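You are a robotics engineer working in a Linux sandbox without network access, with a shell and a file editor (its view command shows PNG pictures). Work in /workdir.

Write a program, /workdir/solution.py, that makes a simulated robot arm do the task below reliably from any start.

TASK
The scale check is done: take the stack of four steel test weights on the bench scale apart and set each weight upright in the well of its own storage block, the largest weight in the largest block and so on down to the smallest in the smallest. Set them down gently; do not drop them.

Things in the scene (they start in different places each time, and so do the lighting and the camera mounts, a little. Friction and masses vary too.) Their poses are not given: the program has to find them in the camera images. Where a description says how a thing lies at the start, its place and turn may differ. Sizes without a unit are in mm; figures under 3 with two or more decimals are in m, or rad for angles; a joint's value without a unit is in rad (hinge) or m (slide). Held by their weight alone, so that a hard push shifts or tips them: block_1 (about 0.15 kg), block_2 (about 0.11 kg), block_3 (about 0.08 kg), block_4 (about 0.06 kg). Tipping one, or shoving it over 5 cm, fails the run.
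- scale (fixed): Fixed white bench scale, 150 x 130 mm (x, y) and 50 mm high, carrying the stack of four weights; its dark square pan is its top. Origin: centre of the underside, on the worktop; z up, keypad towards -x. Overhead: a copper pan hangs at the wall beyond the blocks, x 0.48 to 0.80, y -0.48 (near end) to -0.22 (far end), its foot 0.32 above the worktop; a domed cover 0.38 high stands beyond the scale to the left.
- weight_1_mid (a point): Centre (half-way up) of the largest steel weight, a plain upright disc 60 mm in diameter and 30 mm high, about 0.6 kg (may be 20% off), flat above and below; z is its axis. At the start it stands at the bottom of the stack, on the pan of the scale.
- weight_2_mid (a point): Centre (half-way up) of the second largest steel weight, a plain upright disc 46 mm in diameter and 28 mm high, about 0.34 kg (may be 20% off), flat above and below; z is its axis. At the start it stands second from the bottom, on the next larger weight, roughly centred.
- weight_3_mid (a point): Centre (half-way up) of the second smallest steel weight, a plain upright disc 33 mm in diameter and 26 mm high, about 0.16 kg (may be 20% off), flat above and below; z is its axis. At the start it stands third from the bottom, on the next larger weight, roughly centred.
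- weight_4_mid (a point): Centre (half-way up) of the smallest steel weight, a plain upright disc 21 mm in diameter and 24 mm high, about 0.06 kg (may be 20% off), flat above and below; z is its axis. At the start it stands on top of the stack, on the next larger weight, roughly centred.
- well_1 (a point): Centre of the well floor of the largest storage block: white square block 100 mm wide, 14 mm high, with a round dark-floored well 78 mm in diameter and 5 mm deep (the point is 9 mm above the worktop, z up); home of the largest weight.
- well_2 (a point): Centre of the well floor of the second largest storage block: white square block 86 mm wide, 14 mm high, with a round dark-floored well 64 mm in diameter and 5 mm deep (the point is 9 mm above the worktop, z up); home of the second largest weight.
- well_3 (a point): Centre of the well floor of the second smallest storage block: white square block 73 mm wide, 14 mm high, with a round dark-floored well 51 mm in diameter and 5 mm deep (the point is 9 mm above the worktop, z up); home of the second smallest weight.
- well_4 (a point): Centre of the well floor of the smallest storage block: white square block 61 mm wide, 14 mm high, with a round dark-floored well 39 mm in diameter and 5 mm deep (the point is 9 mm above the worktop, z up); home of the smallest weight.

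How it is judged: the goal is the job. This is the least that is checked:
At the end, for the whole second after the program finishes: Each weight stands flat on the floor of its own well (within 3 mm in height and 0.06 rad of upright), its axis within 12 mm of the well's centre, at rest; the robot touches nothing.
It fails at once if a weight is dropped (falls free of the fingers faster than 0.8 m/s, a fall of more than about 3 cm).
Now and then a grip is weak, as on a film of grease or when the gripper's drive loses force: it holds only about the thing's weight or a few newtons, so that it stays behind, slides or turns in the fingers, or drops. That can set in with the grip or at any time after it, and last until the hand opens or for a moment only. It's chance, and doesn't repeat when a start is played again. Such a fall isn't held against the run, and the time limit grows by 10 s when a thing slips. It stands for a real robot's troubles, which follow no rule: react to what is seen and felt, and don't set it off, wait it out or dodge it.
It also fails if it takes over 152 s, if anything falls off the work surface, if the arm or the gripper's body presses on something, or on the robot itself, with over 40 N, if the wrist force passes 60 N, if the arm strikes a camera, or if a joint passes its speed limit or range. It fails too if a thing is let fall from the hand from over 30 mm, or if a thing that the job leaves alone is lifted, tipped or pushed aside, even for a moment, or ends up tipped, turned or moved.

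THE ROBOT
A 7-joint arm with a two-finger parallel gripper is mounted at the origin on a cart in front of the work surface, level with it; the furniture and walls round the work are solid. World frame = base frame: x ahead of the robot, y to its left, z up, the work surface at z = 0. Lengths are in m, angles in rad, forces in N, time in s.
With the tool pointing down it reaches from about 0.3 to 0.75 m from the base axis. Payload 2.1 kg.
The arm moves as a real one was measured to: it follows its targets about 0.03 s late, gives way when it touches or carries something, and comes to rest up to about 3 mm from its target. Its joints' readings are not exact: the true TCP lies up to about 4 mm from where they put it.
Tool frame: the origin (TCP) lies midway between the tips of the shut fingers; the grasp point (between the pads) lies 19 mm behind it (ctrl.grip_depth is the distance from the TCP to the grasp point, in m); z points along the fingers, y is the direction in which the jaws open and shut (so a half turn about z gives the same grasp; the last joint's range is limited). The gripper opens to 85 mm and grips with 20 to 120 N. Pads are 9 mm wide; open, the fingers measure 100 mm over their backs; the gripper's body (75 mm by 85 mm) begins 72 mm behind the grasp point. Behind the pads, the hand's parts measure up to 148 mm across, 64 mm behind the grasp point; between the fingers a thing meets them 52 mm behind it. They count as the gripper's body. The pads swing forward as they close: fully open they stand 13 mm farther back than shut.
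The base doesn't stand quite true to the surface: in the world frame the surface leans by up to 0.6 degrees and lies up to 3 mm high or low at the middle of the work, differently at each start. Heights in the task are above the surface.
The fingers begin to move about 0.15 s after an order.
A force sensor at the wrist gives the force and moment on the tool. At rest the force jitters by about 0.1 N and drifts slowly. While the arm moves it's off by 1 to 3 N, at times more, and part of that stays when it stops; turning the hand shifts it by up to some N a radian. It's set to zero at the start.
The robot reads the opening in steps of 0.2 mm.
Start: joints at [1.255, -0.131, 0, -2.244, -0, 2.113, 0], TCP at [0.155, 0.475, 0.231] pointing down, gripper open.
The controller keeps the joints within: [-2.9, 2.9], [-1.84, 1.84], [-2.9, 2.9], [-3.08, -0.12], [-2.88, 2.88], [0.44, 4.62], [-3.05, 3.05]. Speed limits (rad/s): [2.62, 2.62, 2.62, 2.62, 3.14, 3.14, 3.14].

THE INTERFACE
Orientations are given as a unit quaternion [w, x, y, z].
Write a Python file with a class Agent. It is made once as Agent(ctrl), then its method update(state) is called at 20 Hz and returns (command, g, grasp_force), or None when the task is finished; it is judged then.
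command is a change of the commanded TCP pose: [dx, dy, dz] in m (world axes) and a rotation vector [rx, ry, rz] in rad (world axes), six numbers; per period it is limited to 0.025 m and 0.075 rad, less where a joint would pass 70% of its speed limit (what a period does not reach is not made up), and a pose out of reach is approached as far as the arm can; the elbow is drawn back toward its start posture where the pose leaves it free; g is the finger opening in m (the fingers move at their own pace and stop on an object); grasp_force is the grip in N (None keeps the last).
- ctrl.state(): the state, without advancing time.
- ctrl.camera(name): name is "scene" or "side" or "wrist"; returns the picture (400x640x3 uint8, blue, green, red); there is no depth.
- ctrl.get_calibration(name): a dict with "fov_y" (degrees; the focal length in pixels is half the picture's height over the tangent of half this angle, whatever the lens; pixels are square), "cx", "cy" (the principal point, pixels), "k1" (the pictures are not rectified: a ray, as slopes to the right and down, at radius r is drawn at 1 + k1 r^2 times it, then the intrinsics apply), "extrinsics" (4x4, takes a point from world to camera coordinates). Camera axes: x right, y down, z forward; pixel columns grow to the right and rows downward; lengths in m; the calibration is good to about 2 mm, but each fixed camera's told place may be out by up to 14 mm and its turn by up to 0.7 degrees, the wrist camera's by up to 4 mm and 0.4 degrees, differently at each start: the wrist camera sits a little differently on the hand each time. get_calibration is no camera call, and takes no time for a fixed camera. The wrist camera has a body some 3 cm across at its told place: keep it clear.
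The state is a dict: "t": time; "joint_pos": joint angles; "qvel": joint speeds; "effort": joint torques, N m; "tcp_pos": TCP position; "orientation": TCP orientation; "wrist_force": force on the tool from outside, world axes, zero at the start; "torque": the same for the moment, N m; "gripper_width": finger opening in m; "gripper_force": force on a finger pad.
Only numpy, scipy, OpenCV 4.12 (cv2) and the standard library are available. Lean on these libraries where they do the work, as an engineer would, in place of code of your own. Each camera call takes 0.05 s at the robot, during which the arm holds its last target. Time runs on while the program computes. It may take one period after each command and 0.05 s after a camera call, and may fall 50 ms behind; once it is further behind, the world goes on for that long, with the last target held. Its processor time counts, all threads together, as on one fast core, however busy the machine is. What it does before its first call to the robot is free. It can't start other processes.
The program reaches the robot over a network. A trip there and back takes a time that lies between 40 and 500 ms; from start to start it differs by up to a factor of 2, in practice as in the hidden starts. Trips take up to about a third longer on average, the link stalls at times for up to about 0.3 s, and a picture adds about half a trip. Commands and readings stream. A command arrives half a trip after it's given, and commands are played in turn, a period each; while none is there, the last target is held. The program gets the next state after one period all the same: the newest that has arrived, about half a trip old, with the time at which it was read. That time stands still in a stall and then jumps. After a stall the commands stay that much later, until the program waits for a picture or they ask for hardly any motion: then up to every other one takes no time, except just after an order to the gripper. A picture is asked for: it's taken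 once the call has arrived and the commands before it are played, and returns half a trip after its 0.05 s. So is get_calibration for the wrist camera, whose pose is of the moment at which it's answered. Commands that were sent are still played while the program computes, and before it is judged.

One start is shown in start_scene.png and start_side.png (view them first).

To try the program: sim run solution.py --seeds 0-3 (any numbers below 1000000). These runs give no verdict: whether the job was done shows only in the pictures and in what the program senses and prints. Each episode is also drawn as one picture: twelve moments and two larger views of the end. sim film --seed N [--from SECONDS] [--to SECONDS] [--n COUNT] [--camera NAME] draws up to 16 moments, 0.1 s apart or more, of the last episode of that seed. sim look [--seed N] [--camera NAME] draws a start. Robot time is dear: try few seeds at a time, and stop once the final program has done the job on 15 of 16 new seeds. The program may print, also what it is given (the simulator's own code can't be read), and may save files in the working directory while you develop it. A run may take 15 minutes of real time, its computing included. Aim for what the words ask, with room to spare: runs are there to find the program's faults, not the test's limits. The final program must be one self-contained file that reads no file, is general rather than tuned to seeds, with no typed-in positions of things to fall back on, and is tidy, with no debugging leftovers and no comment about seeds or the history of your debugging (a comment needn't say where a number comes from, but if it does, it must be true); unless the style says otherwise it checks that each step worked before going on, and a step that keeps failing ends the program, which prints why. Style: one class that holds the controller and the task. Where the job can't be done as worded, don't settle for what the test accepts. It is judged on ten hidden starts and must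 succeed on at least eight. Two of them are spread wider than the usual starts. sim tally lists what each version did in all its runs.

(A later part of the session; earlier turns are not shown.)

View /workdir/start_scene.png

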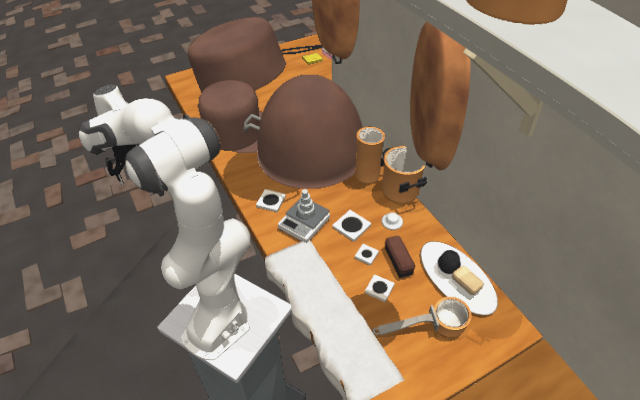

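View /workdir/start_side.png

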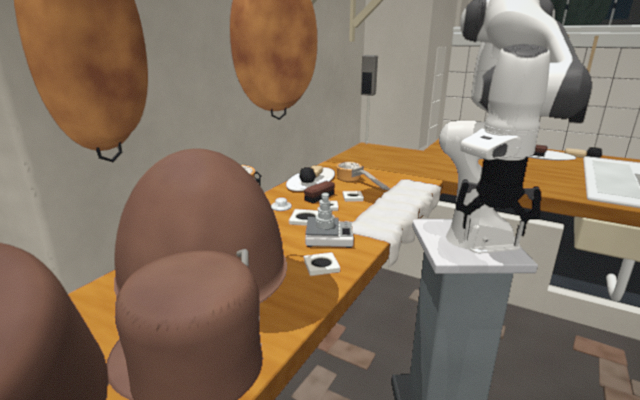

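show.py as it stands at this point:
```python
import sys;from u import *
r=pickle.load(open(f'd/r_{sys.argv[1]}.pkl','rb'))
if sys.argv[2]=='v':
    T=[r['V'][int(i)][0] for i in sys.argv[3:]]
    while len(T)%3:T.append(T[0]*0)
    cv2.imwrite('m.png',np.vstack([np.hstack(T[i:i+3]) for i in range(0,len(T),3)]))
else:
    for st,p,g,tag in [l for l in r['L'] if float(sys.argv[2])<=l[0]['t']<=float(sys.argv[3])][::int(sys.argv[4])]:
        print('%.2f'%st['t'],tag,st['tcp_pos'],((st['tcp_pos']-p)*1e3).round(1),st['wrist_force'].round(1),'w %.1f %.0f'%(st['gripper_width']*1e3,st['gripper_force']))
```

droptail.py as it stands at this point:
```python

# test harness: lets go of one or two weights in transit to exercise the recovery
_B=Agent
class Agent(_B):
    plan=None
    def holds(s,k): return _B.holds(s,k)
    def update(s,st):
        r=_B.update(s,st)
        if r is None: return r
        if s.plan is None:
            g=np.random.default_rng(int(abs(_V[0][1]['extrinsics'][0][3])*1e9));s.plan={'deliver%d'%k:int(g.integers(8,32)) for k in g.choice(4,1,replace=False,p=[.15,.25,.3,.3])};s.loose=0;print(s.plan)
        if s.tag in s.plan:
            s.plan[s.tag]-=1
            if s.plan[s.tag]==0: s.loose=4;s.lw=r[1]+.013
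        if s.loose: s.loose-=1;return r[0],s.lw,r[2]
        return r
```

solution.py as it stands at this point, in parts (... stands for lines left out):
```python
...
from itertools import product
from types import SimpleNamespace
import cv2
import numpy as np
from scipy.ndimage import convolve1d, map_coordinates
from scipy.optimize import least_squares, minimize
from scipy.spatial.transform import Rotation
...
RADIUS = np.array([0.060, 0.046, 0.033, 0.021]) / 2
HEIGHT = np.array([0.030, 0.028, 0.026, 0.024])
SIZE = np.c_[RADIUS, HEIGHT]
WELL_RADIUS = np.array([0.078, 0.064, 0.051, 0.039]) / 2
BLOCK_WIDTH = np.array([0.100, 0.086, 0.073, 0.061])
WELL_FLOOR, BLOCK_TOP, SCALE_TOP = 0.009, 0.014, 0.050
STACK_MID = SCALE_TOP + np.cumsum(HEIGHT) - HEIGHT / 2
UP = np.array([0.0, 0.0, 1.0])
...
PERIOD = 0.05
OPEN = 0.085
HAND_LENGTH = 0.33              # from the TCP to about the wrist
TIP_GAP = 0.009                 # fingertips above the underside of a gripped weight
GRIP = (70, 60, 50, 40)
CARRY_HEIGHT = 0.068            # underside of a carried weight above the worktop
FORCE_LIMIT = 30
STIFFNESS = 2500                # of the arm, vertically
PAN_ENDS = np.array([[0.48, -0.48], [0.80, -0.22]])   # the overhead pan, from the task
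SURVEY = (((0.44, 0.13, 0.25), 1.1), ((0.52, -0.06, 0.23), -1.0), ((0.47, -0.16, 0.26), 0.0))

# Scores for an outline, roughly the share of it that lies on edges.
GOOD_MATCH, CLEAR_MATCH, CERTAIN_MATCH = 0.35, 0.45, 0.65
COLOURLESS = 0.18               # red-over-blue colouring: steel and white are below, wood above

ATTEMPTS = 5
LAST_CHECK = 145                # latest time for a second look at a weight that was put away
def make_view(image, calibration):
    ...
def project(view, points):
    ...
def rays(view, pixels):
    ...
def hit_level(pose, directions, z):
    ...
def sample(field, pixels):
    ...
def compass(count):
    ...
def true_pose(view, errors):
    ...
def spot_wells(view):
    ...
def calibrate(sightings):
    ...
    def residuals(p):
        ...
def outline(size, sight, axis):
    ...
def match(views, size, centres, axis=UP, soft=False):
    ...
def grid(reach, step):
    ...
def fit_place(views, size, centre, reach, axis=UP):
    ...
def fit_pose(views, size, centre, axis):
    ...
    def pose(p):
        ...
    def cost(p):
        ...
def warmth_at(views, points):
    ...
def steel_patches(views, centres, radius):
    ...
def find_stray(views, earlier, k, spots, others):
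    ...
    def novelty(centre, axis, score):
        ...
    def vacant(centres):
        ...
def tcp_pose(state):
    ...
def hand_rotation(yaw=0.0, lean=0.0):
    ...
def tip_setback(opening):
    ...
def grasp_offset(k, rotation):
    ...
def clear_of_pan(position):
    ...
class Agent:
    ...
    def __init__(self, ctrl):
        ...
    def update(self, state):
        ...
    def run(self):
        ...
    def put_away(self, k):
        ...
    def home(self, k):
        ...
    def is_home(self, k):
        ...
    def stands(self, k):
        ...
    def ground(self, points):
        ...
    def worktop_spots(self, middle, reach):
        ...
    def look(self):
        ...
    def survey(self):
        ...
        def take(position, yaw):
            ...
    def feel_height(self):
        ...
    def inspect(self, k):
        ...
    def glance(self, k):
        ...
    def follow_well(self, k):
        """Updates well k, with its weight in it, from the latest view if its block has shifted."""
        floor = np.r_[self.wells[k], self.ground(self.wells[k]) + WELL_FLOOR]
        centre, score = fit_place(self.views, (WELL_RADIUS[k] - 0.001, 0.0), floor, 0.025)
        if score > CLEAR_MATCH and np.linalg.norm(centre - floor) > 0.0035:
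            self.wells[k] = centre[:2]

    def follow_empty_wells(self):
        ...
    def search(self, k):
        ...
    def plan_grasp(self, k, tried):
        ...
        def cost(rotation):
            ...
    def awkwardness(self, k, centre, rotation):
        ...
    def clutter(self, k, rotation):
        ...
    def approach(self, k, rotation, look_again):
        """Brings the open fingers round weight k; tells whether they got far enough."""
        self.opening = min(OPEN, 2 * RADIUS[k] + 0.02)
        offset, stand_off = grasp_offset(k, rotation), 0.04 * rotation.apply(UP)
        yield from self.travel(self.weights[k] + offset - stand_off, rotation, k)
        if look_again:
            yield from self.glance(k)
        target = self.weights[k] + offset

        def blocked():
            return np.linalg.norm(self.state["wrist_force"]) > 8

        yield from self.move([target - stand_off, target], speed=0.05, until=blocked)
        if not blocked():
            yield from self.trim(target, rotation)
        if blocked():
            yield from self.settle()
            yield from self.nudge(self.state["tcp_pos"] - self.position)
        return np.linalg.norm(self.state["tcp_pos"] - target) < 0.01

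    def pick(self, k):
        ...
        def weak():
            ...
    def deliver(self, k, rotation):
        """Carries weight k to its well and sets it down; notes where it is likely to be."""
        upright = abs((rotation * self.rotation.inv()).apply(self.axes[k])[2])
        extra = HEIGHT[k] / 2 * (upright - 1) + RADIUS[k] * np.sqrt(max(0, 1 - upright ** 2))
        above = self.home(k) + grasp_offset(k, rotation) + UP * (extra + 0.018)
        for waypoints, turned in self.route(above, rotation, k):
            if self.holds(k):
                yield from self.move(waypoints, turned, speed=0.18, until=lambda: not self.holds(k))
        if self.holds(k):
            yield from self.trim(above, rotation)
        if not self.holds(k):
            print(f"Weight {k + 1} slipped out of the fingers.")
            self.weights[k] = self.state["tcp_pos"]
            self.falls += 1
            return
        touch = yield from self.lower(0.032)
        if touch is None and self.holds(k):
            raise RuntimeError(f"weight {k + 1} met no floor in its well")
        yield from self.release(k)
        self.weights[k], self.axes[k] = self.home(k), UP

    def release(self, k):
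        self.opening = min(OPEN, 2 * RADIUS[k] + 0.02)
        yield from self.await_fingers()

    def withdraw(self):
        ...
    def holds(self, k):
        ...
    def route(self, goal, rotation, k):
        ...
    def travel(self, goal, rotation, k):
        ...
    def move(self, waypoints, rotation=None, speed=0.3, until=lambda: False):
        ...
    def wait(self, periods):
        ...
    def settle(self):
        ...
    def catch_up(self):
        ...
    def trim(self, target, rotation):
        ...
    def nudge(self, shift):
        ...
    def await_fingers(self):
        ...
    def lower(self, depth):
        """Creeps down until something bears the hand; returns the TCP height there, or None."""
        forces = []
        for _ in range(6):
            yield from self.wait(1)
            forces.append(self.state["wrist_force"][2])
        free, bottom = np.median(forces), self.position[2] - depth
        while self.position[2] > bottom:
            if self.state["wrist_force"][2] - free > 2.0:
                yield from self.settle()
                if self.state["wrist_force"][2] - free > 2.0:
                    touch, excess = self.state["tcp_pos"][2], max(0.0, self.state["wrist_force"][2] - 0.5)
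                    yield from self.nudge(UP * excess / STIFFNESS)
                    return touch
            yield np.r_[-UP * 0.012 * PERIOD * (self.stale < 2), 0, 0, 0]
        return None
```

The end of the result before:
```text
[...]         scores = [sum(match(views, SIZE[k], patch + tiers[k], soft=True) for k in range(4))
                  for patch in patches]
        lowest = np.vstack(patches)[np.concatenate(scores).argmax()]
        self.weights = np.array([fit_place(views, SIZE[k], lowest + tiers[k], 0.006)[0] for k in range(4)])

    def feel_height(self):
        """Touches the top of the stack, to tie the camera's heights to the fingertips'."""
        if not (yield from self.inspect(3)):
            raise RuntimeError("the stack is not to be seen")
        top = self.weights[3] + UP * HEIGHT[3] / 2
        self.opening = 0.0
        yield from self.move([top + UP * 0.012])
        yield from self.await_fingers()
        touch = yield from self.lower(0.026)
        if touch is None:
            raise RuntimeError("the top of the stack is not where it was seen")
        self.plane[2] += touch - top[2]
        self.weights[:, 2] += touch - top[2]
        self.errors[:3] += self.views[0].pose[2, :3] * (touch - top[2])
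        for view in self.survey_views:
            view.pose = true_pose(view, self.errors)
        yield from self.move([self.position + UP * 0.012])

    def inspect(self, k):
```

```bash
cd /workdir; python3 - <<'E'
s=open('solution.py').read()
def rep(a,b):
    global s
    assert s.count(a)==1,(a,s.count(a)); s=s.replace(a,b)
rep('''        centre, score = fit_place(self.views, (WELL_RADIUS[k] - 0.001, 0.0), floor, 0.025)
        if score > CLEAR_MATCH and np.linalg.norm(centre - floor) > 0.0035:''','''        ring = (WELL_RADIUS[k] - 0.001, 0.0)
        _, in_place = fit_place(self.views, ring, floor, 0.001)
        centre, score = fit_place(self.views, ring, floor, 0.025)
        if score > max(CLEAR_MATCH, 1.4 * in_place):''')
rep('''        touch = yield from self.lower(0.032)
        if touch is None and self.holds(k):
            raise RuntimeError(f"weight {k + 1} met no floor in its well")
''','''        if (yield from self.lower(0.03)) is None:
            print(f"No floor was felt under weight {k + 1}; it may have slid down in the fingers.")
''')
rep("STIFFNESS = 2500                # of the arm, vertically","STIFFNESS = 2500                # of the arm, vertically, roughly (N/m)")
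rep("SURVEY = (","# Viewpoints (TCP position, yaw) that together cover the worktop within reach.\nSURVEY = (")
open('solution.py','w').write(s)
E
sim run solution.py --seeds 100-107 > f1.txt; grep -v printed f1.txt
```

```text
seed 100: ran (77.78 s, 0.61 s of it while the program computed)
  peaks (forces smoothed over 0.04 s; joint_speed as a share of its limit): {'wrist_N': 9.2, 'joint_speed': 0.42}
    Weight 4 stands in its well, 0.4 mm off centre.
    Weight 3 stands in its well, 0.4 mm off centre.
    Weight 2 stands in its well, 0.3 mm off centre.
    Weight 1 stands in its well, 0.7 mm off centre.
    All four weights stand in their wells at 76.4 s.
seed 101: ran (57.2 s, 11.78 s of it while the program computed)
  peaks (forces smoothed over 0.04 s; joint_speed as a share of its limit): {'wrist_N': 9.26, 'joint_speed': 0.42}
    No floor was felt under weight 4; it may have slid down in the fingers.
    Stopped at 46.4 s: weight 4 is not to be found.
seed 102: ran (82.56 s, 0.82 s of it while the program computed)
  peaks (forces smoothed over 0.04 s; joint_speed as a share of its limit): {'wrist_N': 10.63, 'joint_speed': 0.42}
    Weight 4 stands in its well, 1.3 mm off centre.
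    Weight 3 stands in its well, 2.0 mm off centre.
    Weight 2 stands in its well, 1.1 mm off centre.
    Weight 1 stands in its well, 1.2 mm off centre.
    All four weights stand in their wells at 81.1 s.
seed 103: ran (80.34 s, 0.75 s of it while the program computed)
  peaks (forces smoothed over 0.04 s; joint_speed as a share of its limit): {'wrist_N': 9.74, 'joint_speed': 0.44}
    Weight 4 stands in its well, 1.0 mm off centre.
    Weight 3 stands in its well, 1.2 mm off centre.
    Weight 2 stands in its well, 1.4 mm off centre.
    Weight 1 stands in its well, 1.3 mm off centre.
    All four weights stand in their wells at 78.9 s.
seed 104: ran (83.81 s, 0.78 s of it while the program computed)
  peaks (forces smoothed over 0.04 s; joint_speed as a share of its limit): {'wrist_N': 9.77, 'joint_speed': 0.44}
    Weight 4 stands in its well, 1.3 mm off centre.
    Weight 3 stands in its well, 0.8 mm off centre.
    The grip on weight 2 is weak; taking it anew.
    Weight 2 stands in its well, 1.0 mm off centre.
    Weight 1 stands in its well, 1.0 mm off centre.
    All four weights stand in their wells at 82.3 s.
seed 105: ran (83.02 s, 0.99 s of it while the program computed)
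  peaks (forces smoothed over 0.04 s; joint_speed as a share of its limit): {'wrist_N': 10.05, 'joint_speed': 0.42}
    Weight 4 stands in its well, 0.4 mm off centre.
    Weight 3 stands in its well, 0.3 mm off centre.
    Weight 2 stands in its well, 0.5 mm off centre.
    Weight 1 stands in its well, 1.0 mm off centre.
    All four weights stand in their wells at 81.6 s.
seed 106: ran (80.09 s, 1.03 s of it while the program computed)
  peaks (forces smoothed over 0.04 s; joint_speed as a share of its limit): {'wrist_N': 8.74, 'joint_speed': 0.42}
    Weight 4 stands in its well, 1.2 mm off centre.
    Weight 3 stands in its well, 1.5 mm off centre.
    The grip on weight 2 is weak; taking it anew.
    Weight 2 stands in its well, 1.2 mm off centre.
    Weight 1 stands in its well, 0.4 mm off centre.
    All four weights stand in their wells at 78.7 s.
seed 107: ran (81.38 s, 0.82 s of it while the program computed)
  peaks (forces smoothed over 0.04 s; joint_speed as a share of its limit): {'wrist_N': 10.47, 'joint_speed': 0.44}
    Weight 4 stands in its well, 0.0 mm off centre.
    Weight 3 stands in its well, 0.0 mm off centre.
    Weight 2 stands in its well, 1.2 mm off centre.
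    Weight 1 stands in its well, 0.0 mm off centre.
    All four weights stand in their wells at 80.0 s.
seed 100 drawn, picture: /workdir/pics/film_38_100.png
seed 101 drawn, picture: /workdir/pics/film_38_101.png
seed 102 drawn, picture: /workdir/pics/film_38_102.png
seed 103 drawn, picture: /workdir/pics/film_38_103.png
seed 104 drawn, picture: /workdir/pics/film_38_104.png
seed 105 drawn, picture: /workdir/pics/film_38_105.png
seed 106 drawn, picture: /workdir/pics/film_38_106.png
seed 107 drawn, picture: /workdir/pics/film_38_107.png
8 run
```

```bash
cd /workdir; p=$(sim film --seed 101 --from 21 --to 36 --n 16 --camera wrist | cut -d' ' -f2); cp $p m.png
```

View /workdir/m.png

View /workdir/pics/film_38_101.png

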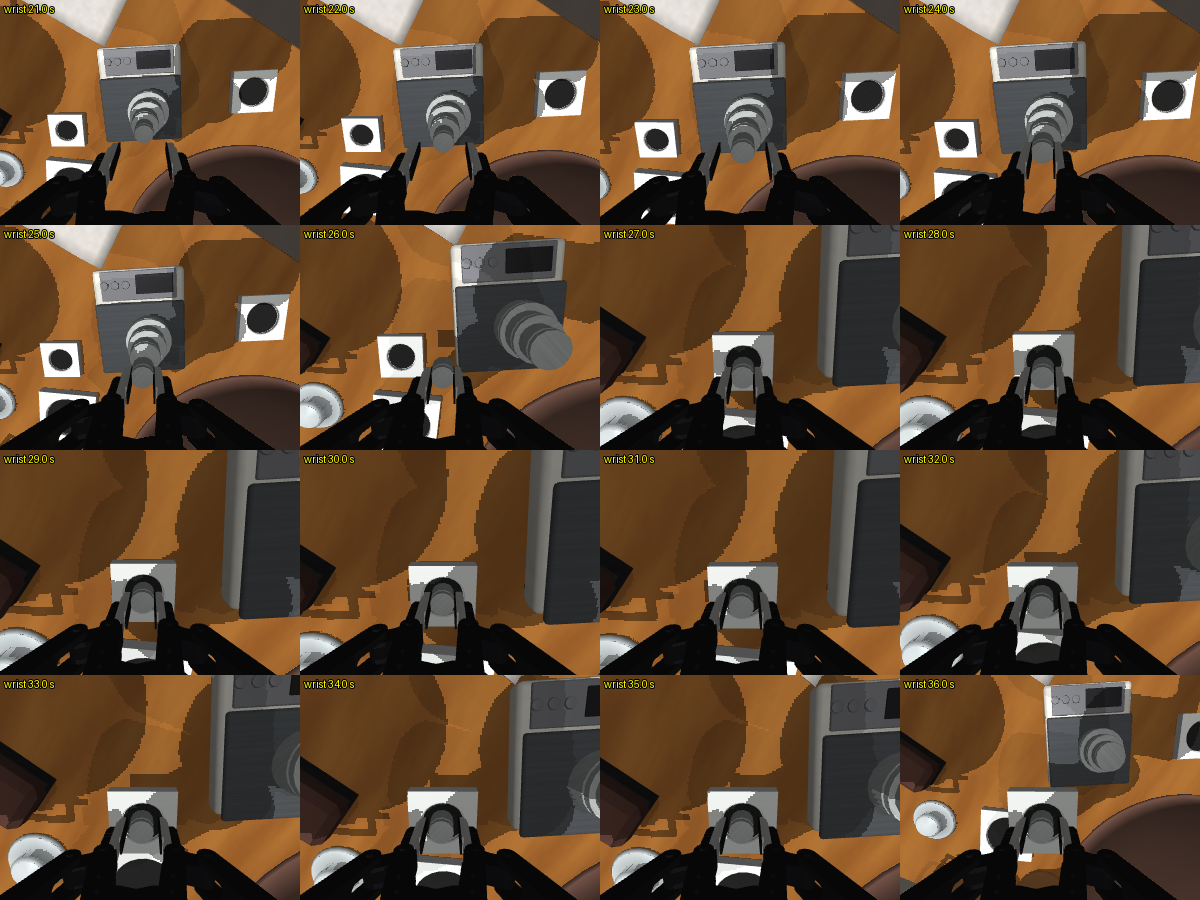

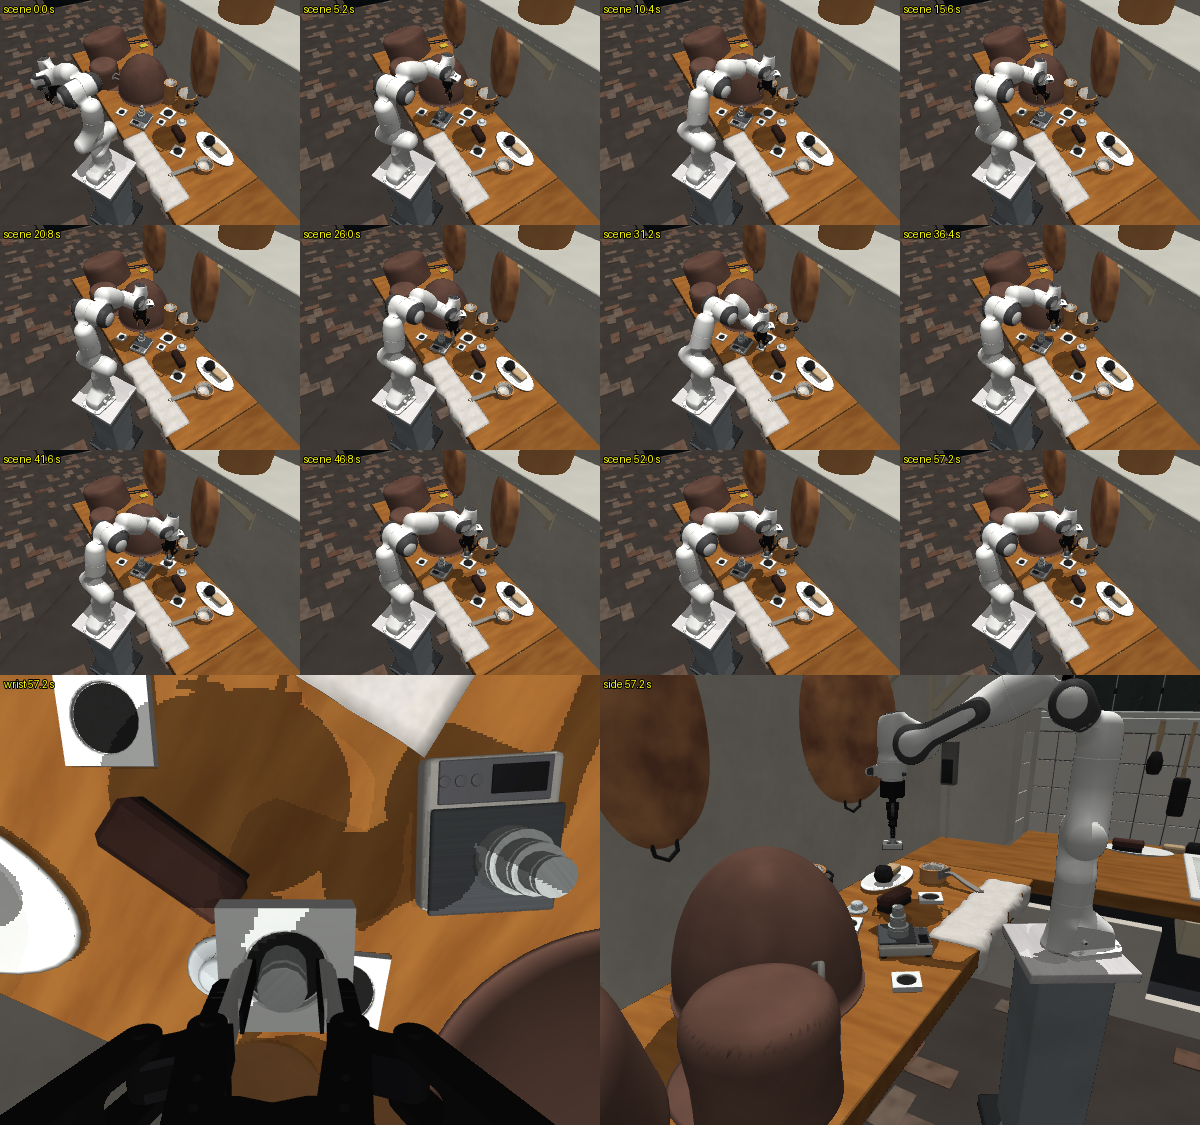

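```bash
cd /workdir; python3 - <<'E'
s=open('solution.py').read()
def rep(a,b):
    global s
    assert s.count(a)==1,(a,s.count(a)); s=s.replace(a,b)
rep('''        above = self.home(k) + grasp_offset(k, rotation) + UP * (extra + 0.018)
''','''        seated = self.home(k) + grasp_offset(k, rotation)
        above = seated + UP * (extra + 0.018)
''')
rep('''self.lower(0.03)) is None:
            print(f"No floor was felt under weight {k + 1}; it may have slid down in the fingers.")
''','''self.lower(0.028)) is None:
            print(f"No floor was felt under weight {k + 1}; it may have slid in the fingers.")
        sunk = seated[2] - self.state["tcp_pos"][2]
        if sunk > 0.002:    # fingertips opened below the rim would take hold of the block
            yield from self.loosen(k)
            yield from self.move([self.position + UP * (seated[2] + 0.003 - self.position[2])], speed=0.03)
''')
rep('''        self.opening = min(OPEN, 2 * RADIUS[k] + 0.02)
        yield from self.await_fingers()
''','''        """Opens the fingers; if their backs meet something, they give way to it."""
        self.opening = min(OPEN, 2 * RADIUS[k] + 0.02)
        yield from self.await_fingers()
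        if self.state["gripper_width"] < self.opening - 0.002:
            yield from self.loosen(k)

    def loosen(self, k):
        self.opening = 2 * RADIUS[k] + 0.003
        yield from self.await_fingers()
''')
rep('''(self.stale < 2), 0, 0, 0]
''','''(self.stale < 2), 0, 0, 0]
        yield from self.settle()
''')
open('solution.py','w').write(s)
open('slidetail.py','w').write('''
_B=Agent
class Agent(_B):
    def update(s,st):
        r=_B.update(s,st)
        if r is None: return r
        for k in (3,2,0):
            if s.tag in('lower','deliver%d'%k) and abs(s.opening-2*RADIUS[k]+.012)<1e-6 and st['tcp_pos'][2]<(s.home(k)+grasp_offset(k,s.rotation))[2]+.008: return r[0],2*RADIUS[k]+.0003,r[2]
        return r
''')
E
cat solution.py devtail.py slidetail.py > slide.py; sim run slide.py --seeds 101 | grep -v "cal \|insp . True\|pick . True"
```

```text
seed 101: ran (94.55 s, 0.58 s of it while the program computed)
  peaks (forces smoothed over 0.04 s; joint_speed as a share of its limit): {'wrist_N': 10.29, 'joint_speed': 0.42}
  printed:
    12.7 survey [0.4945 0.0157 0.0638] None
    18.2 lower 0.1588 [-0.7 -0.3  6. ] [-0.2  0.7  1.5]
    30.4 lower None [-0.7 -0.1  4.2] [-1.1  1.6  2.5]
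    No floor was felt under weight 4; it may have slid in the fingers.
    well moved 3 [-9.  -0.7]
    Weight 4 stands in its well, 1.3 mm off centre.
    46.3 lower 0.0174 [ 0.  -0.2  0.2] [-0.8  0.2  0.5]
    Weight 3 stands in its well, 1.0 mm off centre.
    61.6 lower 0.0162 [-1.   1.3  4.9] [-0.7  2.5  0.7]
    Weight 2 stands in its well, 0.7 mm off centre.
    The grip on weight 1 is weak; taking it anew.
    71.2 pick 0 False w 0.0792 gf 0 [0.6 0.1 0.4]
    The grip on weight 1 is weak; taking it anew.
    78.4 lower None [-1.5  0.1  6. ] [-0.4  0.7  3.2]
    78.8 pick 0 False w 0.0799 gf 0 [ 0.4 -0.1  0.3]
    90.4 lower 0.016 [0.2 0.  0.6] [-1.2  1.7  0.6]
    Weight 1 stands in its well, 0.6 mm off centre.
    All four weights stand in their wells at 93.1 s.
    log ee5b3e37
seed 101 drawn, picture: /workdir/pics/film_39_101.png
1 run
```

```bash
cd /workdir; python3 show.py ee5b3e37 28.6 33.6 2; p=$(sim film --seed 101 --from 28.6 --to 34.6 --n 16 --camera wrist | cut -d' ' -f2); cp $p m.png
```

View /workdir/m.png

```text
28.60 lower [ 0.5452 -0.133   0.0245] [-1.3  1.7  3.1] [ 1.  -0.1 -0.6] w 18.0 40
28.68 lower [ 0.5452 -0.133   0.0235] [-1.3  1.7  3.3] [ 0.6 -0.6 -0.6] w 18.0 40
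28.78 lower [ 0.5452 -0.133   0.0223] [-1.3  1.7  3.2] [ 0.4 -0.6 -0.6] w 18.0 40
28.89 lower [ 0.5451 -0.133   0.021 ] [-1.4  1.7  3.1] [ 0.7 -0.2 -0. ] w 21.1 0
28.90 lower [ 0.5451 -0.133   0.0209] [-1.3  1.7  4.3] [ 0.9 -0.2  0. ] w 21.3 0
29.10 lower [ 0.5453 -0.133   0.0195] [-1.2  1.7  3.4] [ 0.7 -0.2  0.1] w 21.3 0
29.19 lower [ 0.5454 -0.133   0.0196] [-1.1  1.7  4.7] [ 0.8 -0.4  0.1] w 21.3 0
29.29 lower [ 0.5453 -0.133   0.0191] [-1.2  1.7  5.4] [ 0.5 -0.1  0.1] w 21.3 0
29.39 lower [ 0.5452 -0.133   0.0176] [-1.3  1.7  5.1] [ 0.3 -0.6  0.1] w 21.3 0
29.50 lower [ 0.5452 -0.133   0.0164] [-1.2  1.7  5.2] [ 0.5 -0.3 -0.1] w 21.3 0
29.60 lower [ 0.5452 -0.133   0.0157] [-1.2  1.7  5.6] [ 0.3 -0.1  0.1] w 21.3 0
29.70 lower [ 0.5452 -0.133   0.0144] [-1.3  1.7  5.6] [ 0.7 -0.4  0.1] w 21.3 0
29.80 lower [ 0.5452 -0.133   0.013 ] [-1.3  1.7  5.4] [ 0.8 -0.2 -0.2] w 21.3 0
29.89 lower [ 0.5452 -0.133   0.0119] [-1.2  1.7  4.3] [0.7 0.2 0.4] w 21.3 0
29.99 lower [ 0.5452 -0.133   0.0108] [-1.2  1.7  3.2] [0.5 0.  0.1] w 21.3 0
30.42 deliver3 [ 0.5454 -0.1331  0.0102] [-1.1  1.6  2.5] [-0.7  0.1  4.4] w 21.3 2
30.51 deliver3 [ 0.5454 -0.1331  0.0102] [-1.1  1.6  2.5] [-0.7  0.2  4.1] w 21.3 2
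30.76 deliver3 [ 0.5456 -0.1331  0.01  ] [-0.9  1.6  2.3] [-0.6  0.2  4.4] w 23.9 5
30.86 deliver3 [ 0.5456 -0.1331  0.01  ] [-0.9  1.6  1.9] [-0.7  0.2  4.2] w 23.9 5
30.95 deliver3 [ 0.5456 -0.1331  0.01  ] [-0.9  1.6  0.9] [-0.7  0.   4.4] w 23.9 5
31.06 deliver3 [ 0.5456 -0.1331  0.01  ] [-0.9  1.6 -0.9] [-1.1  0.2  4.4] w 23.9 5
31.15 deliver3 [ 0.5457 -0.1332  0.0101] [-0.8  1.5 -3.3] [ 0.3 -0.1  1.7] w 23.9 3
31.25 deliver3 [ 0.5458 -0.1333  0.0102] [-0.6  1.4 -5.9] [ 0.5 -0.  -0.9] w 23.9 2
31.36 deliver3 [ 0.5465 -0.1334  0.0113] [ 0.1  1.3 -7. ] [ 0.2 -0.3 -1.5] w 23.9 2
31.46 deliver3 [ 0.547  -0.1334  0.0144] [ 0.5  1.3 -5.3] [ 0.5 -0.1 -1.4] w 23.9 2
31.56 deliver3 [ 0.547  -0.1334  0.0177] [ 0.5  1.3 -2.7] [ 0.9 -0.5 -0.5] w 23.9 2
31.66 deliver3 [ 0.5469 -0.1335  0.0193] [ 0.5  1.2 -1.2] [ 0.7 -0.2 -0.6] w 23.9 2
31.76 release3 [ 0.5469 -0.1334  0.0195] [ 0.4  1.2 -1. ] [ 0.7 -0.4 -0.9] w 23.9 2
31.85 release3 [ 0.5469 -0.1334  0.0195] [ 0.4  1.3 -1. ] [ 0.7 -0.4 -0.9] w 23.9 2
32.08 release3 [ 0.5469 -0.1334  0.0196] [ 0.4  1.3 -1. ] [ 0.7 -0.3 -1.1] w 27.1 37
32.18 release3 [ 0.5469 -0.1334  0.0196] [ 0.4  1.3 -1. ] [ 0.6 -0.2 -1. ] w 27.3 36
32.29 release3 [ 0.5469 -0.1334  0.0196] [ 0.4  1.3 -1. ] [ 0.8 -0.1 -1.1] w 27.3 36
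32.39 release3 [ 0.5469 -0.1334  0.0195] [ 0.4  1.3 -1. ] [ 1.  -0.2 -0.9] w 27.3 36
32.49 release3 [ 0.5469 -0.1334  0.0196] [ 0.4  1.3 -1. ] [ 0.9 -0.4 -1.5] w 27.3 36
32.73 release3 [ 0.5469 -0.1334  0.0195] [ 0.4  1.3 -1. ] [ 0.7 -0.5 -1. ] w 25.7 16
32.83  [ 0.5469 -0.1334  0.0196] [ 0.4  1.3 -1.2] [ 0.8 -0.2 -0.8] w 23.9 1
32.93  [ 0.5469 -0.1334  0.0197] [ 0.4  1.3 -2.9] [ 0.8 -0.3 -1. ] w 23.9 1
33.02  [ 0.547  -0.1334  0.0198] [ 0.5  1.3 -7.7] [ 1.  -0.2 -1. ] w 23.9 1
33.13  [ 0.5471 -0.1335  0.0209] [  0.6   1.2 -14.8] [ 0.9 -0.4 -1.4] w 23.9 1
33.23  [ 0.5473 -0.1335  0.025 ] [  0.9   1.2 -20.5] [ 0.7 -0.1 -1.8] w 23.9 1
33.33  [ 0.5477 -0.1336  0.0326] [  1.2   1.1 -21.1] [ 0.2 -0.4 -0.7] w 23.9 0
33.42  [ 0.5478 -0.1336  0.0438] [  1.3   1.1 -14.8] [ 0.2 -0.   0.5] w 23.9 0
33.53  [ 0.5473 -0.1334  0.054 ] [ 0.8  1.3 -6.3] [ 1.  -0.1  0.5] w 23.9 0
```

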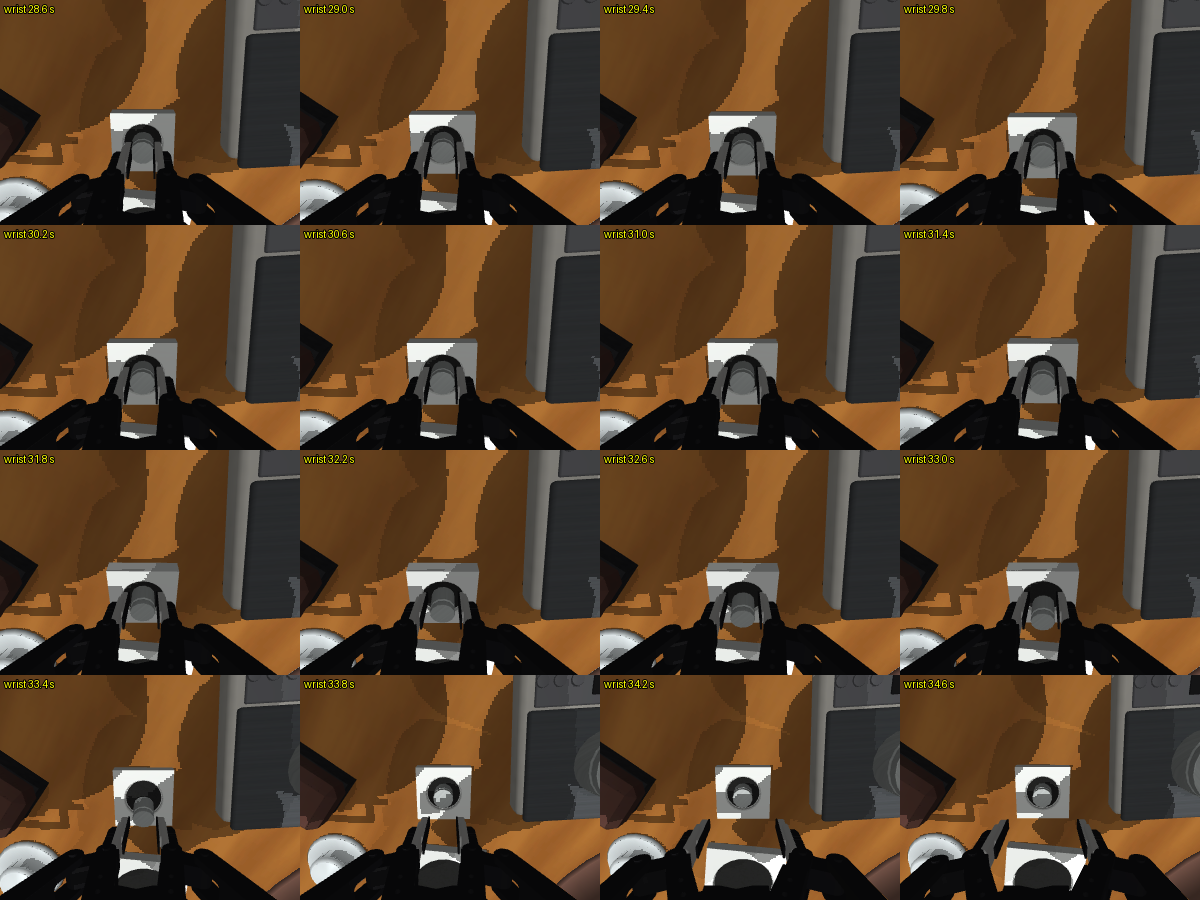

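```bash
cd /workdir; python3 - <<'E'
s=open('solution.py').read()
def rep(a,b):
    global s
    assert s.count(a)==1,(a,s.count(a)); s=s.replace(a,b)
rep("self.lower(0.028)","self.lower(0.023)")
rep('''    def loosen(self, k):
        self.opening = 2 * RADIUS[k] + 0.003''','''    def loosen(self, k):
        """Frees weight k with the fingers still narrow enough to fit in its well."""
        self.opening = 2 * RADIUS[k] + 0.001''')
a=s.index("        while self.position[2] > bottom:")
s=s[:a]+'''
        def borne():
            return self.state["wrist_force"][2] - free > 2.0

        while True:
            at_bottom = self.position[2] <= bottom
            if at_bottom or borne():
                yield from self.settle()
                if borne():
                    touch, excess = self.state["tcp_pos"][2], max(0.0, self.state["wrist_force"][2] - 0.5)
                    yield from self.nudge(UP * excess / STIFFNESS)
                    return touch
                if at_bottom:
                    return None
            yield np.r_[-UP * 0.012 * PERIOD * (self.stale < 2), 0, 0, 0]
'''
open('solution.py','w').write(s)
E
cat solution.py devtail.py slidetail.py > slide.py; sim run slide.py --seeds 101 | grep -v "cal \|pick . True"
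```

```text
seed 101: ran (79.44 s, 0.78 s of it while the program computed)
  peaks (forces smoothed over 0.04 s; joint_speed as a share of its limit): {'wrist_N': 9.98, 'joint_speed': 0.42}
  printed:
    12.7 survey [0.4946 0.0156 0.0641] None
    15.4 insp 3 True moved [ 0.6 -2.   0. ] score 0.56 view 6
    18.4 lower 0.1585 [-0.1  0.   4.2] [-0.2  0.7  1.5]
    20.4 insp 3 True moved [0.3 0.  0. ] score 0.55 view 7
    30.1 lower None [ 0.7 -0.5 -0. ] [-1.   1.6  0.5]
    No floor was felt under weight 4; it may have slid in the fingers.
    34.0 insp 3 True moved [-0.3 -0.3  0. ] score 0.68 view 8
    Weight 4 stands in its well, 0.4 mm off centre.
    36.1 insp 2 True moved [ 1.3 -1.7  0. ] score 0.51 view 9
    45.3 lower 0.0182 [ 0.2 -0.1  0.1] [-0.8  0.1  0.7]
    48.0 insp 2 True moved [-0.6 -1.3  0. ] score 0.67 view 10
    Weight 3 stands in its well, 1.4 mm off centre.
    50.0 insp 1 True moved [-0.3  0.   0. ] score 0.61 view 11
    60.6 lower 0.016 [-0.7  1.3  4.4] [-0.7  2.5  0.8]
    63.3 insp 1 True moved [-0.3 -0.7  0. ] score 0.62 view 12
    Weight 2 stands in its well, 0.8 mm off centre.
    66.0 insp 0 True moved [ 1.3 -1.   0. ] score 0.73 view 13
    75.3 lower 0.016 [-0.1  0.2  0.8] [-1.2  1.7  0.6]
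    78.0 insp 0 True moved [0. 0. 0.] score 0.62 view 14
    Weight 1 stands in its well, 0.0 mm off centre.
    All four weights stand in their wells at 78.0 s.
    log ee5b3e37
seed 101 drawn, picture: /workdir/pics/film_40_101.png
1 run
```

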